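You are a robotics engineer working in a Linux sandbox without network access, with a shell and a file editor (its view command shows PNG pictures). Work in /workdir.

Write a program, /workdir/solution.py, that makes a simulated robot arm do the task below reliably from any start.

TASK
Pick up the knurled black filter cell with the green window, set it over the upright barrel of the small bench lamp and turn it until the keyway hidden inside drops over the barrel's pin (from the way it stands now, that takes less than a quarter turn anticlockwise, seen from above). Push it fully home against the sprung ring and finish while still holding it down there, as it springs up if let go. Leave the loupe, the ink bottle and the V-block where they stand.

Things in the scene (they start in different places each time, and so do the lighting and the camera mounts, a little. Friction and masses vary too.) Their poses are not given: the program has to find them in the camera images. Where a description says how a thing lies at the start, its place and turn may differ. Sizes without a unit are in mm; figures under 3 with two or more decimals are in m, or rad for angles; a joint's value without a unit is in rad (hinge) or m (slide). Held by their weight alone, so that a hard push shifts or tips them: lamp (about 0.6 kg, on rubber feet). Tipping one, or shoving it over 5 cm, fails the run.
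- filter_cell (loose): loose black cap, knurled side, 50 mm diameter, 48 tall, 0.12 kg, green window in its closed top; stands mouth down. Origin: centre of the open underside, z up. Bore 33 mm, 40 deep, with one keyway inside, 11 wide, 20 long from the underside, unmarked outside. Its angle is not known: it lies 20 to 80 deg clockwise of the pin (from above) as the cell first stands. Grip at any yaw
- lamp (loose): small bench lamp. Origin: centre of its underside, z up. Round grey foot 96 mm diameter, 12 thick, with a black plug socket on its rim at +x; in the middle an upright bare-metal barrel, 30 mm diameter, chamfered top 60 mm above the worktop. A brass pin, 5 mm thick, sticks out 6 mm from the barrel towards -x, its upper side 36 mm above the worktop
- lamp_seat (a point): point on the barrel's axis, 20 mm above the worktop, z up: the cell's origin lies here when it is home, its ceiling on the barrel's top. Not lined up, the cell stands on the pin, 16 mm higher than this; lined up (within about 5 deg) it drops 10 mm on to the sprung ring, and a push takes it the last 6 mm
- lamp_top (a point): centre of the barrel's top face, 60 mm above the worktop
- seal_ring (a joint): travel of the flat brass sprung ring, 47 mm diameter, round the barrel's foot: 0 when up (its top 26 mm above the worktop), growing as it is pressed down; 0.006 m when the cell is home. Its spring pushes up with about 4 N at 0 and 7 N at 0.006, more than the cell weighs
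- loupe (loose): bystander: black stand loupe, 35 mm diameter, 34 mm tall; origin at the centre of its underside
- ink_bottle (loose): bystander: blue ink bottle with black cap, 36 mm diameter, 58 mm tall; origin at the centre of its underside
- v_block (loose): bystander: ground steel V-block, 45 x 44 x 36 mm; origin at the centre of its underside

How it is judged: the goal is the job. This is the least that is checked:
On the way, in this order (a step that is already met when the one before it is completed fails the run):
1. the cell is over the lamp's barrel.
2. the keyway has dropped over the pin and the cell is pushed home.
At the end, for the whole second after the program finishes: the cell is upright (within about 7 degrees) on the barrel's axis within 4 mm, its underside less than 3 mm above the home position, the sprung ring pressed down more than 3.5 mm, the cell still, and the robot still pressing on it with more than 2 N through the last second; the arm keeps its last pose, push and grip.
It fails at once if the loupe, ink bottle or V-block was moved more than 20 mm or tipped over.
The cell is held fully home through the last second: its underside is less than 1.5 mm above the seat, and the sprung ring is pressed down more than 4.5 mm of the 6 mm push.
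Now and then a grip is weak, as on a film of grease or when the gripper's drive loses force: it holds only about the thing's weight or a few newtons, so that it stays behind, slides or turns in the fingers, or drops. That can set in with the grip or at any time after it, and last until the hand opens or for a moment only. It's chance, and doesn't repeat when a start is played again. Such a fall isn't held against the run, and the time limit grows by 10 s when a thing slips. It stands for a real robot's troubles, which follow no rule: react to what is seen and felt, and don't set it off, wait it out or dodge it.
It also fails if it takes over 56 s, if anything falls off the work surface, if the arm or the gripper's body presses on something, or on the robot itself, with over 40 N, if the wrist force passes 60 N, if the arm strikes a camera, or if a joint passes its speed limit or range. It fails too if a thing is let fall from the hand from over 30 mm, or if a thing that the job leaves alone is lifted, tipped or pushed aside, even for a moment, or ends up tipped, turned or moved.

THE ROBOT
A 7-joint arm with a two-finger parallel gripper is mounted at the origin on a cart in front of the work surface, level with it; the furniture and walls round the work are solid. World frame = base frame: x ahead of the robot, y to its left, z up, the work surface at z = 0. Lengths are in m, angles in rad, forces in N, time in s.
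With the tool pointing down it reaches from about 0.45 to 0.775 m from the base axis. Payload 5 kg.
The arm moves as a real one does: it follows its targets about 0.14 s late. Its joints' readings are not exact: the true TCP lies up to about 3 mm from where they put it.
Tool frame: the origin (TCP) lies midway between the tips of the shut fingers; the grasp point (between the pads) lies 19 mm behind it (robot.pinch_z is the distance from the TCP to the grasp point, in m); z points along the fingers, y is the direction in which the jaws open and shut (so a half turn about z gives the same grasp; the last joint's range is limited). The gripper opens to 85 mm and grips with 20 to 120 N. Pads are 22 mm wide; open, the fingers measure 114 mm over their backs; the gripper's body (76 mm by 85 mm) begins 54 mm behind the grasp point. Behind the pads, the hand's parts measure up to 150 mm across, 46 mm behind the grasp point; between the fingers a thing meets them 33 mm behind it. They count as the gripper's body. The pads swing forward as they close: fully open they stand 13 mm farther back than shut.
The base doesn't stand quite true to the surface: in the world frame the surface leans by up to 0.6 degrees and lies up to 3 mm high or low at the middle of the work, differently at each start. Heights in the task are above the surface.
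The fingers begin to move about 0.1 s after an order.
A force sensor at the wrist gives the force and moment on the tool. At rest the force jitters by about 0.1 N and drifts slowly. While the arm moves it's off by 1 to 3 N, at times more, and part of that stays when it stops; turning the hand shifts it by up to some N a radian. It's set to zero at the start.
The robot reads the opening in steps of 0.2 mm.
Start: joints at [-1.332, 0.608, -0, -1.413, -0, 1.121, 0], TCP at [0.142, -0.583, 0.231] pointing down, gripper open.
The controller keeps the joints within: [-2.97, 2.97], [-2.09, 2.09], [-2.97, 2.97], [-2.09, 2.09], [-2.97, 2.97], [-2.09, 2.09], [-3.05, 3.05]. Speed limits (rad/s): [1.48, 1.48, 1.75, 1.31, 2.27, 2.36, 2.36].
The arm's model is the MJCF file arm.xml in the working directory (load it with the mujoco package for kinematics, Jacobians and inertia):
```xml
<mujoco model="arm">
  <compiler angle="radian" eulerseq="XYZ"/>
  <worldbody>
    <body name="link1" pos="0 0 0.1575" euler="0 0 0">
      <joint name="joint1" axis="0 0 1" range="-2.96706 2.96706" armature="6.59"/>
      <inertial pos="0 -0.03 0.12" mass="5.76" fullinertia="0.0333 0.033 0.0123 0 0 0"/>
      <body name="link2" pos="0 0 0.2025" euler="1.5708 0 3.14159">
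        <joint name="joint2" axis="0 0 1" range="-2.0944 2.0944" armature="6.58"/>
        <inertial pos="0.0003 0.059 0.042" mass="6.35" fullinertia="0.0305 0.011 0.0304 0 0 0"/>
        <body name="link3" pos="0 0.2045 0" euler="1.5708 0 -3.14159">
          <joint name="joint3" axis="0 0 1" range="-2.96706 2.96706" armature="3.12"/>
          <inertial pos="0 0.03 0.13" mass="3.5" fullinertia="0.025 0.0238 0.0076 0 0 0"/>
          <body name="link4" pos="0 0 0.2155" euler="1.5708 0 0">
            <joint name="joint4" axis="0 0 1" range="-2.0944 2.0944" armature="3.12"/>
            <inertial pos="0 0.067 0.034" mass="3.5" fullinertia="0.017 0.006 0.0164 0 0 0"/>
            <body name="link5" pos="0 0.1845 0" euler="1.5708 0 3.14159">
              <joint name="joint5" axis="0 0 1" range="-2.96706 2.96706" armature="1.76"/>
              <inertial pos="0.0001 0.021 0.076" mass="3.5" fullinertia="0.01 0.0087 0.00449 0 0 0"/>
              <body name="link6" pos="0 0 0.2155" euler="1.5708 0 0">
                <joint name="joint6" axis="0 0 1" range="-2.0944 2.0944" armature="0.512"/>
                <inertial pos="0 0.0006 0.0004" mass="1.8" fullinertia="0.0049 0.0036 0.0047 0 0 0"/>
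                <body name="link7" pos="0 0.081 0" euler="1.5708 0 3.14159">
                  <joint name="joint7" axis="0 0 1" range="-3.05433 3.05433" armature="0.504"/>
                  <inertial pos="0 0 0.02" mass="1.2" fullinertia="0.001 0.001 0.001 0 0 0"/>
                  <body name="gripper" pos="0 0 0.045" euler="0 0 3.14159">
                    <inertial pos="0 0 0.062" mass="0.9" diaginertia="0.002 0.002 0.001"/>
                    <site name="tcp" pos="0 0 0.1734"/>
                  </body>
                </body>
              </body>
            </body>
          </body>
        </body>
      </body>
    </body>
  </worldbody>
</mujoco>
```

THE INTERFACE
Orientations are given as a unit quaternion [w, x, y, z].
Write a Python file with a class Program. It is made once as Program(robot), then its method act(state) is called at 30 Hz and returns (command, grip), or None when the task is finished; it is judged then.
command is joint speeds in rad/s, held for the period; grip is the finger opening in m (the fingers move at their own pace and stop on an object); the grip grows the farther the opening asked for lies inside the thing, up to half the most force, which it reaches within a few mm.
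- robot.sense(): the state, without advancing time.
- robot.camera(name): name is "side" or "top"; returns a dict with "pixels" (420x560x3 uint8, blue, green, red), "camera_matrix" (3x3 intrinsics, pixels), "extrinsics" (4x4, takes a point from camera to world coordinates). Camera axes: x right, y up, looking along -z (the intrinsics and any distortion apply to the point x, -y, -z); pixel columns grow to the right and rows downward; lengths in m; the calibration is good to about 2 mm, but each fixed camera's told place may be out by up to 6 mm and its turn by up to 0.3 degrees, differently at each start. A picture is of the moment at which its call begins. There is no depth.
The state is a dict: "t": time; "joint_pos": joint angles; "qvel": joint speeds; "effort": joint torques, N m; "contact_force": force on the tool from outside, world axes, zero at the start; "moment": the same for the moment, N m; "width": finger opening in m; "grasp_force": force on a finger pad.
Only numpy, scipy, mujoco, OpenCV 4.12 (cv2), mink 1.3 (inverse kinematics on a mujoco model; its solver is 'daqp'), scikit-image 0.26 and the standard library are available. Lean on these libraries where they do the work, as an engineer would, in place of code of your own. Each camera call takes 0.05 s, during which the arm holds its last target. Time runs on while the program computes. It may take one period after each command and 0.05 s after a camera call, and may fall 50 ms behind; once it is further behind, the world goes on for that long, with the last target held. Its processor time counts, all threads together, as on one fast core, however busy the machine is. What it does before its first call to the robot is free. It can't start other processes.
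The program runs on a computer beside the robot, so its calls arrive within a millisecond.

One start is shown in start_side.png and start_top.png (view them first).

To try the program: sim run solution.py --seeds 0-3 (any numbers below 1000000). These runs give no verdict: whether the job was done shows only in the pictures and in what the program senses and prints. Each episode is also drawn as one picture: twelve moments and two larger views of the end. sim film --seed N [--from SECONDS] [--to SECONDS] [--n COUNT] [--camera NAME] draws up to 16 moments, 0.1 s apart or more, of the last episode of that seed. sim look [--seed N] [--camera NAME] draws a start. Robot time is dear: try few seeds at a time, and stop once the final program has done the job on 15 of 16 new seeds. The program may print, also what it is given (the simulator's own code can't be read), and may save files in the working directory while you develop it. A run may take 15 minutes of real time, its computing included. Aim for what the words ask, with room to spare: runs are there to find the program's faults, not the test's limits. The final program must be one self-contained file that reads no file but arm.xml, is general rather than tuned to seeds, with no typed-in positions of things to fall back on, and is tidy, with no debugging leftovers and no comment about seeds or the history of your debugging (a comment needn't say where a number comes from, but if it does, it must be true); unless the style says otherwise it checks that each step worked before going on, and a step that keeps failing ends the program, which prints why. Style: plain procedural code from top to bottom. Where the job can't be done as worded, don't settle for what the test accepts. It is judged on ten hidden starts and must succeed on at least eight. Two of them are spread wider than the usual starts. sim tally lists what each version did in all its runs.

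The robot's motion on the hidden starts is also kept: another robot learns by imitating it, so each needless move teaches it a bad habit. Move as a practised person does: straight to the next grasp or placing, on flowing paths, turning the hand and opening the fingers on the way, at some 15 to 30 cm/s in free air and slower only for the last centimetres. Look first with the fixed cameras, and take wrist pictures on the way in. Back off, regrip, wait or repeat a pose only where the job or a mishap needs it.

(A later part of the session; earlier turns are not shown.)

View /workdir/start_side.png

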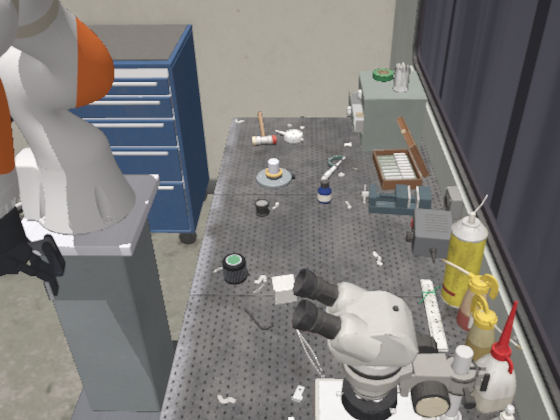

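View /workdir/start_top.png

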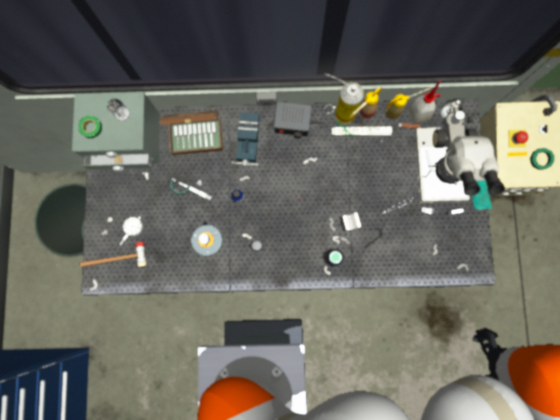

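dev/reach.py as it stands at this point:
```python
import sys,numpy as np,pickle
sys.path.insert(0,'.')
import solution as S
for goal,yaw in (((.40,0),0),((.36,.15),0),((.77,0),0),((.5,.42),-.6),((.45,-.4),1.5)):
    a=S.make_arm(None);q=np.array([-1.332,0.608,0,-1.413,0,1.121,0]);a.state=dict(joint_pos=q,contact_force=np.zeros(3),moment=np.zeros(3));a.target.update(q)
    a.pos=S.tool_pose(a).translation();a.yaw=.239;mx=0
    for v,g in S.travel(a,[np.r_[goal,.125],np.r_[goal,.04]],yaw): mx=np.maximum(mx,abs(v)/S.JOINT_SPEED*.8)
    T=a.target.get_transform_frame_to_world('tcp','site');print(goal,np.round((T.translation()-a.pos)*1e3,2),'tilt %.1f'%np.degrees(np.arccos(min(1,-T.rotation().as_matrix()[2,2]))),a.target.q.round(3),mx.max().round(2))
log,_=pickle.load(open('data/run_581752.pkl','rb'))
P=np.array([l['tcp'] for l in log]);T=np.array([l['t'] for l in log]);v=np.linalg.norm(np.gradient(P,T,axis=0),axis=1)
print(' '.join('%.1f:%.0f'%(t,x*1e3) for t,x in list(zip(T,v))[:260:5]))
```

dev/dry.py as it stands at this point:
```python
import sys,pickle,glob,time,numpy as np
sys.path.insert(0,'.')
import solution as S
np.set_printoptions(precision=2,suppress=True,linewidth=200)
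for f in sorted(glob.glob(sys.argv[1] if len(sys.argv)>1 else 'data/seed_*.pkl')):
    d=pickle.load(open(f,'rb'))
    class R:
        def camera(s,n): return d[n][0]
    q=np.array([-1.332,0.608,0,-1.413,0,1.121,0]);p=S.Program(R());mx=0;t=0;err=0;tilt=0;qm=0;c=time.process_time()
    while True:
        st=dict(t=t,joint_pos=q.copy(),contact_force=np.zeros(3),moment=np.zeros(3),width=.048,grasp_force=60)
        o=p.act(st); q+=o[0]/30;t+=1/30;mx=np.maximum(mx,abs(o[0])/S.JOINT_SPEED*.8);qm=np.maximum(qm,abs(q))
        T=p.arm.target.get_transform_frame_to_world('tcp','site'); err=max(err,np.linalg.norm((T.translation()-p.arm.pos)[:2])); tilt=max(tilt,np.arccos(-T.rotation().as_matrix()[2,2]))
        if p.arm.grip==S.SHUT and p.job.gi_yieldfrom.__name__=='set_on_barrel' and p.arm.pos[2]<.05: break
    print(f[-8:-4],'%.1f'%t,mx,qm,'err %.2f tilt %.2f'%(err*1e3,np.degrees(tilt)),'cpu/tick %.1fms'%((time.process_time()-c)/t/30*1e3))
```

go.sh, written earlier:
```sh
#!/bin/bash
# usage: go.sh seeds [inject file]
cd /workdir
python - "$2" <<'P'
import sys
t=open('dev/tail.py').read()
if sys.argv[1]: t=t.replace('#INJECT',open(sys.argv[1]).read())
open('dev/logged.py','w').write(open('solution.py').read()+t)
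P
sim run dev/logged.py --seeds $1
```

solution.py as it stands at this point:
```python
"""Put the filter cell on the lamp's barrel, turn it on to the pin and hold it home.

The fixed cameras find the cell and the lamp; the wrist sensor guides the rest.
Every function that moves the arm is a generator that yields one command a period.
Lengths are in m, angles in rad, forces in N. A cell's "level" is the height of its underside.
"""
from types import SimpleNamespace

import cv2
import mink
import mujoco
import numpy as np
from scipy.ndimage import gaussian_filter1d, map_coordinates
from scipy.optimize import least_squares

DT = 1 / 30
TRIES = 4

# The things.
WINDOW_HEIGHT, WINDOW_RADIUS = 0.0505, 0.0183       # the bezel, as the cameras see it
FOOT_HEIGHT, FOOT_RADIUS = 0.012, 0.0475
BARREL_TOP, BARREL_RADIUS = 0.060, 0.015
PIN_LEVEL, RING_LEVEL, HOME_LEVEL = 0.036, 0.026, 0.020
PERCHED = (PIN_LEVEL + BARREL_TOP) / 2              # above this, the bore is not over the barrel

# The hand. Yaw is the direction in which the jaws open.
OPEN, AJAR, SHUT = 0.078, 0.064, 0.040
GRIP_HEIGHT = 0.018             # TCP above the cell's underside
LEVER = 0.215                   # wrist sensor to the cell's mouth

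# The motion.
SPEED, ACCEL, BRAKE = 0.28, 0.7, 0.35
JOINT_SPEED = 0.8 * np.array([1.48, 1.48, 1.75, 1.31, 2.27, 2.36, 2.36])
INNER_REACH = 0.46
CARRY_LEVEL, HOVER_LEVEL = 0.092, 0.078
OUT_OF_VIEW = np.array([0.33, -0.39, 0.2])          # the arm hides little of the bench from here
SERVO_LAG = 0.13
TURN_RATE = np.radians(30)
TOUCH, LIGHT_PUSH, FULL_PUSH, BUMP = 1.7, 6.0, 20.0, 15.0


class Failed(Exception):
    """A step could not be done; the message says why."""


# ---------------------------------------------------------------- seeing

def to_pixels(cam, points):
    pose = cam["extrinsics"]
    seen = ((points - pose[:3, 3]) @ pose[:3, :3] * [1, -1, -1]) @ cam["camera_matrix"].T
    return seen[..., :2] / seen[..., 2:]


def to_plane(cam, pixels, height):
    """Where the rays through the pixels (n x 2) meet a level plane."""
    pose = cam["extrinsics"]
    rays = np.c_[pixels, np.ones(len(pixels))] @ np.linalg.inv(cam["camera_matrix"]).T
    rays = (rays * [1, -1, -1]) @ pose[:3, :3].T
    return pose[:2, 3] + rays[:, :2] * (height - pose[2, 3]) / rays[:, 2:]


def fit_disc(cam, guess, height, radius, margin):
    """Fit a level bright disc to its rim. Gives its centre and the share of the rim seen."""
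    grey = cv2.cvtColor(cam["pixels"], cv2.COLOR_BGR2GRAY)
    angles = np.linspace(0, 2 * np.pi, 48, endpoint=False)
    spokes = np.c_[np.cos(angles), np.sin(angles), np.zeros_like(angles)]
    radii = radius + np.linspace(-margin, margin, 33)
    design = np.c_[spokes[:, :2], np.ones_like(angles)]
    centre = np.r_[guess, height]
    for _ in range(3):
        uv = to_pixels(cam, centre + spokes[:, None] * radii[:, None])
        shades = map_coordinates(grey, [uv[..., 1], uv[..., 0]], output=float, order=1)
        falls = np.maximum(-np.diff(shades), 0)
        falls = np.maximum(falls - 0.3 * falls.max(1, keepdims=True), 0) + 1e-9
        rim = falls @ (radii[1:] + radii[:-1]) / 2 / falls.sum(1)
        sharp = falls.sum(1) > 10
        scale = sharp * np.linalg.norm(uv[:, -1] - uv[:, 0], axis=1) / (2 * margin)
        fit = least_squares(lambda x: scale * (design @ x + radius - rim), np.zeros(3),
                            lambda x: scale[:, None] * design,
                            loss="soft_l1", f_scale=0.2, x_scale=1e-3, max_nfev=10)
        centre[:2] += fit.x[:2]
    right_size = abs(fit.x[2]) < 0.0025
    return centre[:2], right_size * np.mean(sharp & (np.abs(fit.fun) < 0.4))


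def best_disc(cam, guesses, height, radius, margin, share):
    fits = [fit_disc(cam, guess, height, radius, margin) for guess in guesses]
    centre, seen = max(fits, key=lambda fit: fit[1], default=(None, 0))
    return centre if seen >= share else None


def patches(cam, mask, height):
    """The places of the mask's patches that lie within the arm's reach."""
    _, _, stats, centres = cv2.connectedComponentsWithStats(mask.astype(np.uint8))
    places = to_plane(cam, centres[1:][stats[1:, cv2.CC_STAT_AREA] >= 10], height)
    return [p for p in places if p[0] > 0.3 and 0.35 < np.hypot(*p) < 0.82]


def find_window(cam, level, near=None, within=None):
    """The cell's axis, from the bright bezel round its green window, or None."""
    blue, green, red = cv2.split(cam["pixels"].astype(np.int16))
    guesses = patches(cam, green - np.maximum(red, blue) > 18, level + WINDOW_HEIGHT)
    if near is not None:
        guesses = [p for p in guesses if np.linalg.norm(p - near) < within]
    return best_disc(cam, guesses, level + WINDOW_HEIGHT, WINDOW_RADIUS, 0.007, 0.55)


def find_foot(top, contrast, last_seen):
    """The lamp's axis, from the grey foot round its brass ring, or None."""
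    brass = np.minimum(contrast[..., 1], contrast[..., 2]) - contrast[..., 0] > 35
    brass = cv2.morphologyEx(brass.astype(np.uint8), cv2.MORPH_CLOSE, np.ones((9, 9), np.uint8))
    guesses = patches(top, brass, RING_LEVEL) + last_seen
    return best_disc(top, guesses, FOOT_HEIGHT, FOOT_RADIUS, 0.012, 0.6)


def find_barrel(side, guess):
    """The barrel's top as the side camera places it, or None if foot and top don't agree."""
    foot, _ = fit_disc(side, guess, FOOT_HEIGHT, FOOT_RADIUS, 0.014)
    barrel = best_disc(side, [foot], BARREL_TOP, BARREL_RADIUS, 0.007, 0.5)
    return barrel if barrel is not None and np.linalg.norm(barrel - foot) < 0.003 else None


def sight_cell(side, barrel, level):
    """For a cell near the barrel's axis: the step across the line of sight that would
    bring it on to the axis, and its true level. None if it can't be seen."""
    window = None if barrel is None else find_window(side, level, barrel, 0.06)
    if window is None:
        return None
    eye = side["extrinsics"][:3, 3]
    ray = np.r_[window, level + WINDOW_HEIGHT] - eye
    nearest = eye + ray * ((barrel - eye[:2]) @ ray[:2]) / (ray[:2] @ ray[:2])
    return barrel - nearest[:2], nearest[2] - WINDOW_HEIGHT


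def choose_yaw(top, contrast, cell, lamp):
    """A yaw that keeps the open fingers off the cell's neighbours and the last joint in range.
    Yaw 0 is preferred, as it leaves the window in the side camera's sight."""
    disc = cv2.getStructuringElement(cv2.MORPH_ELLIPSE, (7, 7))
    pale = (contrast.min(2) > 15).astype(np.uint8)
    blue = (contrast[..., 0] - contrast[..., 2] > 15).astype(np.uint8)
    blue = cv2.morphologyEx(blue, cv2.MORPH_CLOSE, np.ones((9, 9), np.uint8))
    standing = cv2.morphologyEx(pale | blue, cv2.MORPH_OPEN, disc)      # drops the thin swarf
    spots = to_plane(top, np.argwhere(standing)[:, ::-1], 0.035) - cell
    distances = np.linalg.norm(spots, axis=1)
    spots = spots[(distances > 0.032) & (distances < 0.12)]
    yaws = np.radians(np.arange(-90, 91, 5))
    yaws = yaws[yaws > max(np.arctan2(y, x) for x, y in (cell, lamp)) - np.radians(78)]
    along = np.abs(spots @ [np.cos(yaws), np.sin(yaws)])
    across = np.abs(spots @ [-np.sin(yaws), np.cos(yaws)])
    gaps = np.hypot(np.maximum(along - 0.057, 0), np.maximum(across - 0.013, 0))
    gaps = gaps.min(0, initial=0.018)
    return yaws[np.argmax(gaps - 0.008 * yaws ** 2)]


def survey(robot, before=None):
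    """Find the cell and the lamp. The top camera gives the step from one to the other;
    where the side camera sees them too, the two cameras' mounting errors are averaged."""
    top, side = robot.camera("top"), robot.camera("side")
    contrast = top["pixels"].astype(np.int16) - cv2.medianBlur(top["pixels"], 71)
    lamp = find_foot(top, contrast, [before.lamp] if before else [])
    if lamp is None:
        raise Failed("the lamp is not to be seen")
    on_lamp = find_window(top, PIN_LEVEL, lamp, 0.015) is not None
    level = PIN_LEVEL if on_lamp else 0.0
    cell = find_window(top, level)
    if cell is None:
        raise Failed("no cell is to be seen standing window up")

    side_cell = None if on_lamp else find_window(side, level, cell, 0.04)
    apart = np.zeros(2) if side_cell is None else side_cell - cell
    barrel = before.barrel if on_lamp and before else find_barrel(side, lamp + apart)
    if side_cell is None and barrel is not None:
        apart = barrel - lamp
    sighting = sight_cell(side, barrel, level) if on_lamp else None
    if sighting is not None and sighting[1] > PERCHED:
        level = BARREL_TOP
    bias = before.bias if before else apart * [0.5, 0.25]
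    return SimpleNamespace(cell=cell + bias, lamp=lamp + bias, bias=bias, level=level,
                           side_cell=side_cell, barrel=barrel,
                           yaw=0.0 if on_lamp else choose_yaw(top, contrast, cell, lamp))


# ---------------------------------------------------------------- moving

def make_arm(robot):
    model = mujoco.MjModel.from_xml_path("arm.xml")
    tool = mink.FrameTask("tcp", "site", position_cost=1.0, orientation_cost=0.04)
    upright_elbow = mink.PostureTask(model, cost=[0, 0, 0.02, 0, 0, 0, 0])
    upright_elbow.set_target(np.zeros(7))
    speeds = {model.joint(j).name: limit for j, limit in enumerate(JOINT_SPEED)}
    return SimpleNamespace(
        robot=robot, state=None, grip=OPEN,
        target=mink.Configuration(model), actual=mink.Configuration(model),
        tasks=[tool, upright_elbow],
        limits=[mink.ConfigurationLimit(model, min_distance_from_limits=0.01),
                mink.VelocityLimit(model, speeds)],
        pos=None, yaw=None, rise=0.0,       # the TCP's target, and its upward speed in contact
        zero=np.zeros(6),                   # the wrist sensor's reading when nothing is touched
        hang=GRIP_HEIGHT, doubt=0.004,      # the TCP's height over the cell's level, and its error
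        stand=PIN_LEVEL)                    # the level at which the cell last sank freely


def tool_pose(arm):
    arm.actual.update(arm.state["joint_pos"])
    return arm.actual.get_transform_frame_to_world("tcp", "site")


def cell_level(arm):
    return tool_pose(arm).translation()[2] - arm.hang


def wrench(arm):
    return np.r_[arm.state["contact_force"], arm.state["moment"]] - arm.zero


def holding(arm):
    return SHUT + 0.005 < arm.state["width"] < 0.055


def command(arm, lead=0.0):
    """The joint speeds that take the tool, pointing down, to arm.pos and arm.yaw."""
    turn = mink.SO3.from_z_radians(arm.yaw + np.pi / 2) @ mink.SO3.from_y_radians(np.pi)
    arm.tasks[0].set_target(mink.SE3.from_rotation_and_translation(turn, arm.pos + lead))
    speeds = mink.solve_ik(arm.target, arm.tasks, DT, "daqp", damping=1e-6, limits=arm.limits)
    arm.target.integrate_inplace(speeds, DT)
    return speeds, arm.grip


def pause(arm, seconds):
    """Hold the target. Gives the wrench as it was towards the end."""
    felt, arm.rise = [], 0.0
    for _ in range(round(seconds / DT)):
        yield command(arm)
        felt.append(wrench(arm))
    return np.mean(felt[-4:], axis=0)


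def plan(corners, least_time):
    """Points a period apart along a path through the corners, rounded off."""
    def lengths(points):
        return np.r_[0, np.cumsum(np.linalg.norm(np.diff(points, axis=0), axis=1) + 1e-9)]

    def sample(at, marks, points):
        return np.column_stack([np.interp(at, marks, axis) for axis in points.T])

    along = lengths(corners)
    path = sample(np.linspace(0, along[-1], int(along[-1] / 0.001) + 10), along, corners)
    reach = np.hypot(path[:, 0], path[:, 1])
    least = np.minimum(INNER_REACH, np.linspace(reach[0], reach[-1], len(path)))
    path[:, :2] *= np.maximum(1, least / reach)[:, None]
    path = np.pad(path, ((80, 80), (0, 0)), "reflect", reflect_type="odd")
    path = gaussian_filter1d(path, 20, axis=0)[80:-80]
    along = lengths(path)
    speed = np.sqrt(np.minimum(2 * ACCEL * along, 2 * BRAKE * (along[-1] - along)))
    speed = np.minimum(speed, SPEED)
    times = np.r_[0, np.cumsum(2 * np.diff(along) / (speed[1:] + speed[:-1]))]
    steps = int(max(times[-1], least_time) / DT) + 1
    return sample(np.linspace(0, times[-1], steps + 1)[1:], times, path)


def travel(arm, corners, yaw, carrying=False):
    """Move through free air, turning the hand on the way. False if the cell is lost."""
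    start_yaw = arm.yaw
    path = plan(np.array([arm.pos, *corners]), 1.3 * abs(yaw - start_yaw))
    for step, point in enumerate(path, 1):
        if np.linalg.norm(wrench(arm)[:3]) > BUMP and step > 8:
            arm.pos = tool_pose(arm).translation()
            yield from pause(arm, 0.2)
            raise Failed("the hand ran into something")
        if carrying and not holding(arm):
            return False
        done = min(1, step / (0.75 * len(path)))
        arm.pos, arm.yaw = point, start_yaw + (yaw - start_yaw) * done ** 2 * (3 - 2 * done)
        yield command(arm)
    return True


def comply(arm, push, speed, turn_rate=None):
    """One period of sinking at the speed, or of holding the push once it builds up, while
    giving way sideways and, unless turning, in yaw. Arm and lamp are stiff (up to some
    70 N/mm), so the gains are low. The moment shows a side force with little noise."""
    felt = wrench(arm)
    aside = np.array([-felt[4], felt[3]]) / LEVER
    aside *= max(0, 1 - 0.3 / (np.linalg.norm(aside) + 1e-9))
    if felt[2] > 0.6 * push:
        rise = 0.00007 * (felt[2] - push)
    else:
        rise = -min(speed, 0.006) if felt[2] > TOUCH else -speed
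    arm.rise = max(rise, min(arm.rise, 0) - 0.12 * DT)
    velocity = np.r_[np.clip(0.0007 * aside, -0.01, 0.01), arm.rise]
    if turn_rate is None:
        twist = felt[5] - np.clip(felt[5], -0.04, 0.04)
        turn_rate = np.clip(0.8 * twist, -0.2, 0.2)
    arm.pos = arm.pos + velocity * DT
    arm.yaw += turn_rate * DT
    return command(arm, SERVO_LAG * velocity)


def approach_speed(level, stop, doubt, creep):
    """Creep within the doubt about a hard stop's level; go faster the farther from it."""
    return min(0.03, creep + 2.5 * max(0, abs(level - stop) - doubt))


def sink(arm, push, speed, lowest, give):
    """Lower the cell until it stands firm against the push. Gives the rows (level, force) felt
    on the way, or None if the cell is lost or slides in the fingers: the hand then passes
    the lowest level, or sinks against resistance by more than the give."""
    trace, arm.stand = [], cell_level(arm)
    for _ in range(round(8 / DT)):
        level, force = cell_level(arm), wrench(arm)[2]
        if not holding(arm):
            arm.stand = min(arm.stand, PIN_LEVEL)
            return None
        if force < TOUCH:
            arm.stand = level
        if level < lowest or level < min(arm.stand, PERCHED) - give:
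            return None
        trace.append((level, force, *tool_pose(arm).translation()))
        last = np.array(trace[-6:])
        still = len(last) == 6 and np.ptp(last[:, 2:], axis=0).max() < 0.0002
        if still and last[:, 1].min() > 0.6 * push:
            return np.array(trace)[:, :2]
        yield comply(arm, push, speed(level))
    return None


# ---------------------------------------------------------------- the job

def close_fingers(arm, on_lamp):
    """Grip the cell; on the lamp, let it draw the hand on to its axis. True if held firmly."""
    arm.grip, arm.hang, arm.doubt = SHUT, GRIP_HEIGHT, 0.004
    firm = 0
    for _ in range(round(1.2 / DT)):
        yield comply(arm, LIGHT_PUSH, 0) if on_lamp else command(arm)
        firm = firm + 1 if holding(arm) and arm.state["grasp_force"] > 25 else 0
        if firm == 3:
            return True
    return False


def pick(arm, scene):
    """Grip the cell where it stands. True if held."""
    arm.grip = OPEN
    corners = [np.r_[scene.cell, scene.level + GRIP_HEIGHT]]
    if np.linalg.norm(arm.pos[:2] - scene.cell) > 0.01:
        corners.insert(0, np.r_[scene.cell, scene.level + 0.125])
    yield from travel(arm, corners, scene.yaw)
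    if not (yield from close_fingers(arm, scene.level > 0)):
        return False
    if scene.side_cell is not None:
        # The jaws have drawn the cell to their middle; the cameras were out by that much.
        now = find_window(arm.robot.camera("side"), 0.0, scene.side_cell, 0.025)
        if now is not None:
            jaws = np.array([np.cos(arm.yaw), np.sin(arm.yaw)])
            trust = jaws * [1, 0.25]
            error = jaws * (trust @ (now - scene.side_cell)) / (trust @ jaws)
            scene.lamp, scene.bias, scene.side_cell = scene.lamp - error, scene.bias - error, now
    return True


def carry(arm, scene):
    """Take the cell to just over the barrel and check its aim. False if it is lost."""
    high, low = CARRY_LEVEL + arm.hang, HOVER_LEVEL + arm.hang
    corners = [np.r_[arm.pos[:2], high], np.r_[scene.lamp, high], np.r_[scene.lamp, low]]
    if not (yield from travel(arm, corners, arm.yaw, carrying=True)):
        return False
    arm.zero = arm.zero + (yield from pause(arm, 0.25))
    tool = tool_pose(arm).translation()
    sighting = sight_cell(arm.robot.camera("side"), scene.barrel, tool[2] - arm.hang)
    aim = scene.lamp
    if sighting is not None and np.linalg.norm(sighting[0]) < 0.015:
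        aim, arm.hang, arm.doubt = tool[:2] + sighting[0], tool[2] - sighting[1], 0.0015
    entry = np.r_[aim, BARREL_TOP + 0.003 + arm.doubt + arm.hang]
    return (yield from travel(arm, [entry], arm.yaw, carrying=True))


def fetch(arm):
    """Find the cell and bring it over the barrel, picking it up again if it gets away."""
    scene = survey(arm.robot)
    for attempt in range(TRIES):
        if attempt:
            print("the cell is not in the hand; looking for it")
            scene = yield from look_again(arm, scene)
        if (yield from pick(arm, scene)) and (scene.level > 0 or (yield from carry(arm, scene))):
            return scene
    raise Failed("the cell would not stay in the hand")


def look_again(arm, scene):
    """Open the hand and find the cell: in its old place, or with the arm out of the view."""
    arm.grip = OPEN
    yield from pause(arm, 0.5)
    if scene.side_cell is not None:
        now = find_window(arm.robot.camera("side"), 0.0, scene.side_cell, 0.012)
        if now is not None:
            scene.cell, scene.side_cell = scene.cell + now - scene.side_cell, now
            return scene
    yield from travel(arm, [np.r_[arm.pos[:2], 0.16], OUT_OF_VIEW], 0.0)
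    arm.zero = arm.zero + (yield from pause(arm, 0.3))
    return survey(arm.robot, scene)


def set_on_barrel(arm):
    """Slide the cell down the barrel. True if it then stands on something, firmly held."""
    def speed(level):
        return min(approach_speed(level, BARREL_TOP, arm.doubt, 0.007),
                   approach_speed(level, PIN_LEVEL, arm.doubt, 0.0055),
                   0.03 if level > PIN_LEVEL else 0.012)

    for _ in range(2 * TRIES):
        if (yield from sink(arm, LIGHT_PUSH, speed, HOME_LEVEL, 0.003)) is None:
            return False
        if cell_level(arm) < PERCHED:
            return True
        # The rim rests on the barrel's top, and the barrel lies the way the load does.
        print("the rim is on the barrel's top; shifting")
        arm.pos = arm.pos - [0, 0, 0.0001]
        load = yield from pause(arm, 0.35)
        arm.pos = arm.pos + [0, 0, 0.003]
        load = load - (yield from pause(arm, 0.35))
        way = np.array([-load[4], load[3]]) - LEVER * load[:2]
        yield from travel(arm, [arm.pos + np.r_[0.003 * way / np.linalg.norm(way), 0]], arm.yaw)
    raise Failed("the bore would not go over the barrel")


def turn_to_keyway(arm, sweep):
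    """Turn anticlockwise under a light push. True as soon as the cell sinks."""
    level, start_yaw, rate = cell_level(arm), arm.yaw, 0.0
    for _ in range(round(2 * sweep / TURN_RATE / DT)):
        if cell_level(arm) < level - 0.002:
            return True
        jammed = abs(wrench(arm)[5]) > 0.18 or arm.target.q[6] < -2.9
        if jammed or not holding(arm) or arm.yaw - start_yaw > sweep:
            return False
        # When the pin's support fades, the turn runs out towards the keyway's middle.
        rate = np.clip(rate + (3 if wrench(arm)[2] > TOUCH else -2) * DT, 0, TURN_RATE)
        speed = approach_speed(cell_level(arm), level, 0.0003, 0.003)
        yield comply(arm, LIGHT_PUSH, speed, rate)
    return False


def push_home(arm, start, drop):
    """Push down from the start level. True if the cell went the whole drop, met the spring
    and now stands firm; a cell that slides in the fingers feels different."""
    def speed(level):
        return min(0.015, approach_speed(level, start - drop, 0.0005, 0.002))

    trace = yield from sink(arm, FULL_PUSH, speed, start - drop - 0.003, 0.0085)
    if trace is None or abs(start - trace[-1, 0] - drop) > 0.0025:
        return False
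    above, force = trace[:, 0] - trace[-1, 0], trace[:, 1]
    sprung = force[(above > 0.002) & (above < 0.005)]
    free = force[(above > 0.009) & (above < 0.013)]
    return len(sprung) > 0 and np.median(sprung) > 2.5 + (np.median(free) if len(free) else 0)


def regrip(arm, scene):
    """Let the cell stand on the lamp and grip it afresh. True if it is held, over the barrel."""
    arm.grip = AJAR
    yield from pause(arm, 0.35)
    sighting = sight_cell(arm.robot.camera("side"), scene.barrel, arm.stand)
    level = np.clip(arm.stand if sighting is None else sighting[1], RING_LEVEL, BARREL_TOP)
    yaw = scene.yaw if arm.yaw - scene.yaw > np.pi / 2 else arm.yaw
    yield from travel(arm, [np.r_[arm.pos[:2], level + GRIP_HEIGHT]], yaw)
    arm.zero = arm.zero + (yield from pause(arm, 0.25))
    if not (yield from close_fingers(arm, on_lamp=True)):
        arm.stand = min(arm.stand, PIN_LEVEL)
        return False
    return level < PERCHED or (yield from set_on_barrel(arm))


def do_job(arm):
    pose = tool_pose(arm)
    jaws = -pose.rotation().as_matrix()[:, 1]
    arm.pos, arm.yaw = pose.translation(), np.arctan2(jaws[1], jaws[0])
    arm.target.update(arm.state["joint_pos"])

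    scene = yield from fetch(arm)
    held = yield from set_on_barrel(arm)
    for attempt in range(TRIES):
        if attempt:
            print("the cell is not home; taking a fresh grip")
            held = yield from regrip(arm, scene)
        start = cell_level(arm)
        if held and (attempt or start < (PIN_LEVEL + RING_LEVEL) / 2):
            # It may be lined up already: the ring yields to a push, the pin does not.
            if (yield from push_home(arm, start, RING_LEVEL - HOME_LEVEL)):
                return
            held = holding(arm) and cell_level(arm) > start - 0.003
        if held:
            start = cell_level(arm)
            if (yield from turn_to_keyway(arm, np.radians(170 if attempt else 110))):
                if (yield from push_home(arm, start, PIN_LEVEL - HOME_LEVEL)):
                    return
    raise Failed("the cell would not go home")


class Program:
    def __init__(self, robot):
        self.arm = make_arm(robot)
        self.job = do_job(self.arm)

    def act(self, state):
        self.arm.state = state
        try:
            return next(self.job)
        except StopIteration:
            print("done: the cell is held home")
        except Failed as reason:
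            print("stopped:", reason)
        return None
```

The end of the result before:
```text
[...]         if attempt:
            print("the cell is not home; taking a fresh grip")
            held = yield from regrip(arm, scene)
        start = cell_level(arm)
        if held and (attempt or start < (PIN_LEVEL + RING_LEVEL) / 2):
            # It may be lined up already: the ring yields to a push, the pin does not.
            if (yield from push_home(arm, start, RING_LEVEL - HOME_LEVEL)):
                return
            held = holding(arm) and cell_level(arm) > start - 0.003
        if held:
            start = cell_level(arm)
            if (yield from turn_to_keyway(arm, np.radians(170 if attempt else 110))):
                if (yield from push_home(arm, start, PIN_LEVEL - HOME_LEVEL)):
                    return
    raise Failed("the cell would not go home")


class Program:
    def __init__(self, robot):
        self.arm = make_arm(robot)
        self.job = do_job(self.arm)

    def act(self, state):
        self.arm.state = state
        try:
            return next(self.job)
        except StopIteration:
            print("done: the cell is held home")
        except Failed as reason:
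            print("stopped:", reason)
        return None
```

```bash
cd /workdir; python - <<'E'
s=open('solution.py').read()
def sub(a,b):
    global s
    assert a in s,a
    s=s.replace(a,b)
sub('''    least = np.minimum(INNER_REACH, np.linspace(reach[0], reach[-1], len(path)))
    path[:, :2] *= np.maximum(1, least / reach)[:, None]
''','''    path[:, :2] *= np.maximum(1, min(INNER_REACH, reach[0], reach[-1]) / reach)[:, None]
''')
sub("INNER_REACH = 0.46\n","INNER_REACH = 0.46                                  # paths bend round the base at this radius\n")
sub("TOUCH, LIGHT_PUSH, FULL_PUSH, BUMP = 1.7, 6.0, 20.0, 15.0","""
# The forces.
TOUCH, BUMP = 1.7, 15.0         # the least that counts as contact; a collision in free air
LIGHT_PUSH, FULL_PUSH = 6.0, 20.0""")
sub('''margin, share):
''','''margin, share):
    """The centre of the best fit from the guesses, or None if less than the share is seen."""
''')
sub("            trust = jaws * [1, 0.25]\n","            trust = jaws * [1, 0.25]        # the side camera sees x better than y\n")
sub('''            yield from pause(arm, 0.2)
            raise''','''            yield from pause(arm, 0.2)
            raise''')
sub("        if np.linalg.norm(wrench(arm)[:3]) > BUMP and step > 8:\n","        # In the first steps a push from before may still be dying away.\n        if step > 8 and np.linalg.norm(wrench(arm)[:3]) > BUMP:\n")
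sub('''def do_job(arm):
''','''def do_job(arm):
    """The whole job. It ends with the hand still pressing the cell home."""
''')
open('solution.py','w').write(s)
E
python dev/reach.py | head -5; python dev/dry.py 'data/s*_*.pkl' 2>/dev/null | awk '{print $3,$4,$6,$8,$9}' | tr -d '[]' | sort -k3 | tail -2; sim run solution.py --seeds 1000-1015 | grep -v 'drawn\|printed'; sim tally | tail -4
```

```text
(0.4, 0) [ 0.23  0.   -0.01] tilt 2.5 [-0.     0.621 -0.    -2.084 -0.     0.48   1.571] 0.55
(0.36, 0.15) [ 0.38  0.16 -0.02] tilt 4.4 [ 0.395  0.622 -0.    -2.084 -0.     0.512  1.966] 0.61
(0.77, 0) [-0. -0. -0.] tilt 0.0 [ 0.     1.256  0.    -0.7    0.     1.185  1.571] 0.8
(0.5, 0.42) [-0. -0. -0.] tilt 0.0 [ 0.699  0.972  0.    -1.298 -0.     0.872  2.869] 0.65
(0.45, -0.4) [-0.  0. -0.] tilt 0.0 [-0.727  0.882  0.    -1.492 -0.     0.768 -0.656] 0.31
0.41 0.38 0.59 0.25 0.3
0.41 0.39 0.6 0.25 0.39
seed 1000: ran (14.47 s)
  peaks (forces smoothed over 0.04 s; joint_speed as a share of its limit): {'wrist_N': 20.73, 'joint_speed': 0.51}
    done: the cell is held home
seed 1001: ran (15.73 s)
  peaks (forces smoothed over 0.04 s; joint_speed as a share of its limit): {'wrist_N': 19.97, 'joint_speed': 0.4}
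    done: the cell is held home
seed 1002: ran (15.27 s)
  peaks (forces smoothed over 0.04 s; joint_speed as a share of its limit): {'wrist_N': 17.35, 'joint_speed': 0.46}
    done: the cell is held home
seed 1003: ran (16.08 s)
  peaks (forces smoothed over 0.04 s; joint_speed as a share of its limit): {'wrist_N': 19.18, 'joint_speed': 0.37}
    the cell is not home; taking a fresh grip
    done: the cell is held home
seed 1004: ran (14.37 s)
  peaks (forces smoothed over 0.04 s; joint_speed as a share of its limit): {'wrist_N': 18.67, 'joint_speed': 0.42}
    done: the cell is held home
seed 1005: ran (13.67 s)
  peaks (forces smoothed over 0.04 s; joint_speed as a share of its limit): {'wrist_N': 15.84, 'joint_speed': 0.37}
    done: the cell is held home
seed 1006: ran (14.5 s)
  peaks (forces smoothed over 0.04 s; joint_speed as a share of its limit): {'wrist_N': 25.93, 'joint_speed': 0.52}
    done: the cell is held home
seed 1007: ran (15.3 s)
  peaks (forces smoothed over 0.04 s; joint_speed as a share of its limit): {'wrist_N': 16.8, 'joint_speed': 0.48}
    done: the cell is held home
seed 1008: ran (15.27 s)
  peaks (forces smoothed over 0.04 s; joint_speed as a share of its limit): {'wrist_N': 20.83, 'joint_speed': 0.54}
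    done: the cell is held home
seed 1009: ran (13.8 s)
  peaks (forces smoothed over 0.04 s; joint_speed as a share of its limit): {'wrist_N': 14.59, 'joint_speed': 0.58}
    done: the cell is held home
seed 1010: ran (16.1 s)
  peaks (forces smoothed over 0.04 s; joint_speed as a share of its limit): {'wrist_N': 21.2, 'joint_speed': 0.52}
    done: the cell is held home
seed 1011: ran (18.67 s)
  peaks (forces smoothed over 0.04 s; joint_speed as a share of its limit): {'wrist_N': 17.99, 'joint_speed': 0.46}
    the cell is not home; taking a fresh grip
    the cell is not home; taking a fresh grip
    done: the cell is held home
seed 1012: ran (14.5 s)
  peaks (forces smoothed over 0.04 s; joint_speed as a share of its limit): {'wrist_N': 17.48, 'joint_speed': 0.42}
    done: the cell is held home
seed 1013: ran (13.07 s)
  peaks (forces smoothed over 0.04 s; joint_speed as a share of its limit): {'wrist_N': 16.7, 'joint_speed': 0.37}
    done: the cell is held home
seed 1014: ran (16.15 s, 0.05 s of it while the program computed)
  peaks (forces smoothed over 0.04 s; joint_speed as a share of its limit): {'wrist_N': 17.62, 'joint_speed': 0.46}
    done: the cell is held home
seed 1015: ran (14.93 s)
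  peaks (forces smoothed over 0.04 s; joint_speed as a share of its limit): {'wrist_N': 22.89, 'joint_speed': 0.55}
    done: the cell is held home
16 run
version 8, dev/logged.py: 5 runs, on seeds 0-4; peak wrist force 19 N, highest fall 68 mm, largest shift of a thing to be left alone 4 mm
version 9, dev/logged.py: 12 runs, on seeds 200-211; peak wrist force 24 N, highest fall 0 mm, largest shift of a thing to be left alone 0 mm
version 10, dev/logged.py: 4 runs, on seeds 200-203; peak wrist force 24 N, highest fall 1 mm, largest shift of a thing to be left alone 0 mm
version 11, solution.py as it stands: 16 runs, on seeds 1000-1015; peak wrist force 26 N, highest fall 1 mm, largest shift of a thing to be left alone 0 mm
```

```bash
cd /workdir; python - <<'E'
import glob,cv2,numpy as np
ims=[]
for s in range(1000,1016):
    im=cv2.imread(glob.glob(f'pics/film_*_{s}.png')[0])[675:,600:]
    b,g,r=cv2.split(im.astype(int)); m=((r-b>60)&(g-b>35)&(r-g<60)&(r>110)).astype(np.uint8)
    roi=im[130:330,190:390]
    ims.append(cv2.putText(cv2.convertScaleAbs(cv2.resize(roi,(480,480),interpolation=cv2.INTER_CUBIC),alpha=1.6),str(s),(5,22),0,.8,(0,255,255),2))
cv2.imwrite('pics/ends.png',np.vstack([np.hstack(ims[i:i+4]) for i in range(0,16,4)]))
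E
sim film --seed 1011 --from 7 --to 18 --n 16 --camera side; sim tally
```

View /workdir/pics/ends.png

```text
picture: /workdir/pics/part_0_1011.png
version 1, dev/grab.py: 2 runs, on seeds 0-1; peak wrist force 0 N, highest fall 0 mm, largest shift of a thing to be left alone 0 mm
version 2, dev/grab.py: 46 runs, on seeds 0-15,200-229; peak wrist force 0 N, highest fall 0 mm, largest shift of a thing to be left alone 0 mm
version 3, dev/exp.py: 1 runs, on seeds 2; peak wrist force 73 N, highest fall 0 mm, largest shift of a thing to be left alone 0 mm
version 4, dev/exp.py: 1 runs, on seeds 2; peak wrist force 14 N, highest fall 0 mm, largest shift of a thing to be left alone 0 mm
version 5, dev/logged.py: 4 runs, on seeds 0-3; peak wrist force 42 N, highest fall 6 mm, largest shift of a thing to be left alone 0 mm
version 6, dev/logged.py: 2 runs, on seeds 1-2; peak wrist force 15 N, highest fall 0 mm, largest shift of a thing to be left alone 0 mm
version 7, dev/logged.py: 6 runs, on seeds 3,5-6,9,11-12; peak wrist force 23 N, highest fall 3 mm, largest shift of a thing to be left alone 0 mm
version 8, dev/logged.py: 5 runs, on seeds 0-4; peak wrist force 19 N, highest fall 68 mm, largest shift of a thing to be left alone 4 mm
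version 9, dev/logged.py: 12 runs, on seeds 200-211; peak wrist force 24 N, highest fall 0 mm, largest shift of a thing to be left alone 0 mm
version 10, dev/logged.py: 4 runs, on seeds 200-203; peak wrist force 24 N, highest fall 1 mm, largest shift of a thing to be left alone 0 mm
version 11, solution.py as it stands: 16 runs, on seeds 1000-1015; peak wrist force 26 N, highest fall 1 mm, largest shift of a thing to be left alone 0 mm
```

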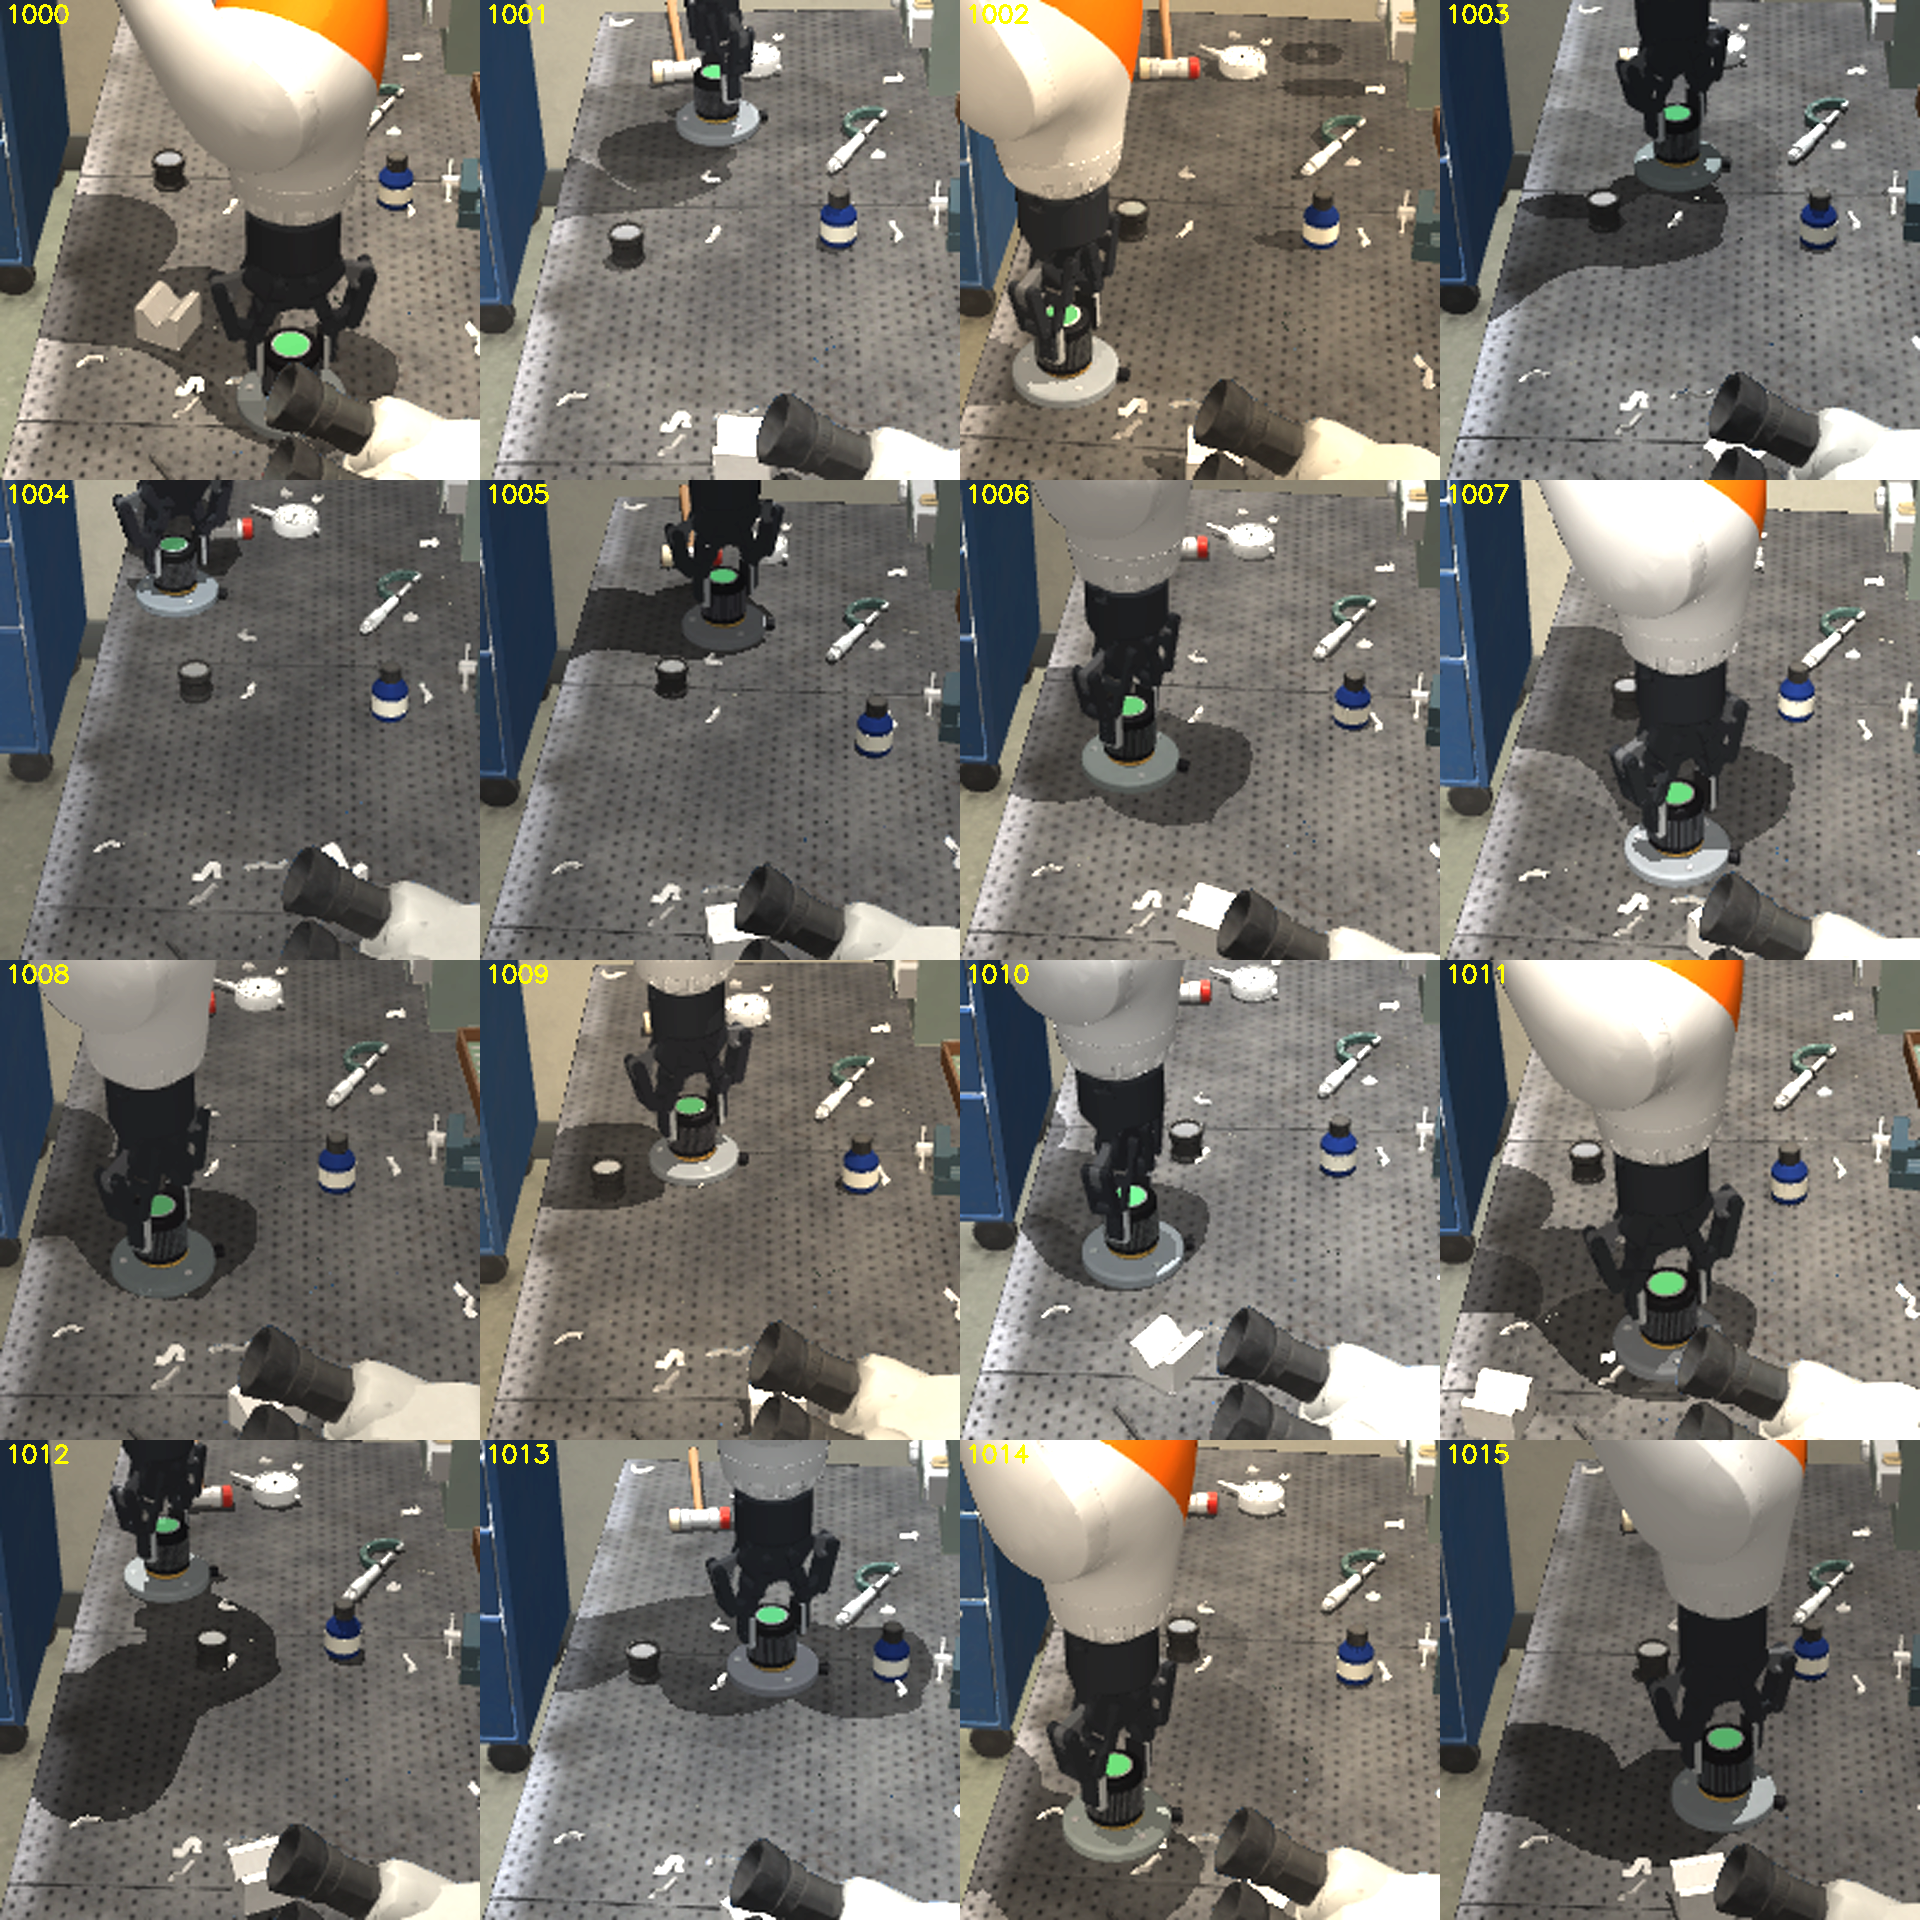

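View /workdir/pics/part_0_1011.png

```bash
cd /workdir; dev/go.sh 1003,1011 | grep -v 'drawn\|printed'
```

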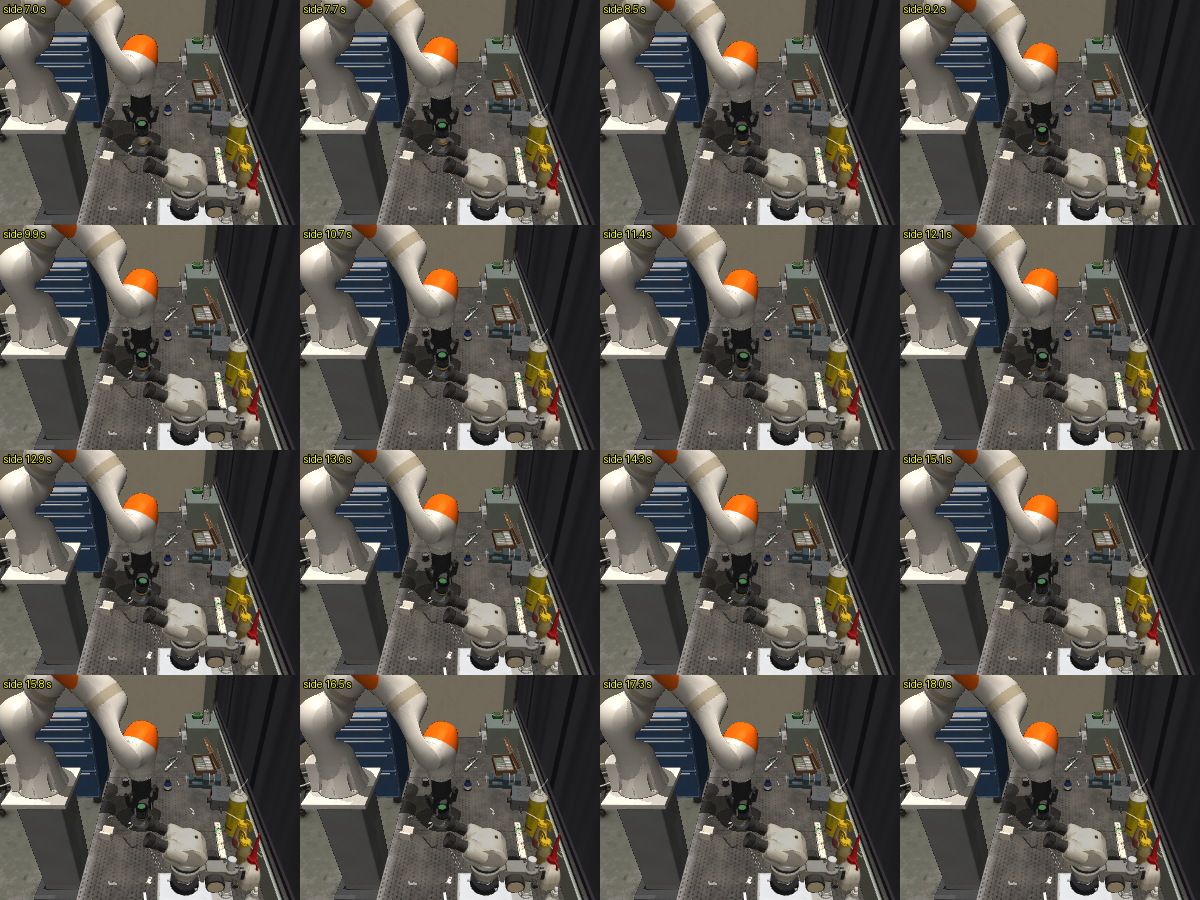

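```text
seed 1003: ran (15.32 s)
  peaks (forces smoothed over 0.04 s; joint_speed as a share of its limit): {'wrist_N': 14.94, 'joint_speed': 0.37}
      sight (array([-2. , -0.1]), np.float64(-1.0))
    done: the cell is held home
      563378 t=12.9 Fend 12.1->13.6 level 20.7 | set_on 2.6s dxy [-0.6 -0.1] Fz 9.0 Fl 1.8 Mz 0.02 lv 36.4 dyaw 0 | turn_to 2.1s dxy [-0.6  0. ] Fz 7.3 Fl 1.7 Mz 0.03 lv 34.6 dyaw 58 | push_home 1.9s dxy [-0.   0.1] Fz 15.8 Fl 1.9 Mz 0.02 lv 20.7 dyaw 0
seed 1011: ran (15.28 s)
  peaks (forces smoothed over 0.04 s; joint_speed as a share of its limit): {'wrist_N': 15.24, 'joint_speed': 0.46}
      sight (array([0.5, 0. ]), np.float64(0.1))
    done: the cell is held home
      589627 t=12.9 Fend 12.1->13.4 level 19.7 | set_on 2.7s dxy [0.1 0. ] Fz 7.8 Fl 1.7 Mz 0.01 lv 35.5 dyaw 0 | turn_to 1.2s dxy [-0.1  0.4] Fz 5.8 Fl 1.3 Mz 0.03 lv 33.6 dyaw 30 | push_home 2.0s dxy [0.1 0.1] Fz 15.2 Fl 2.1 Mz 0.02 lv 19.7 dyaw 0
2 run
```

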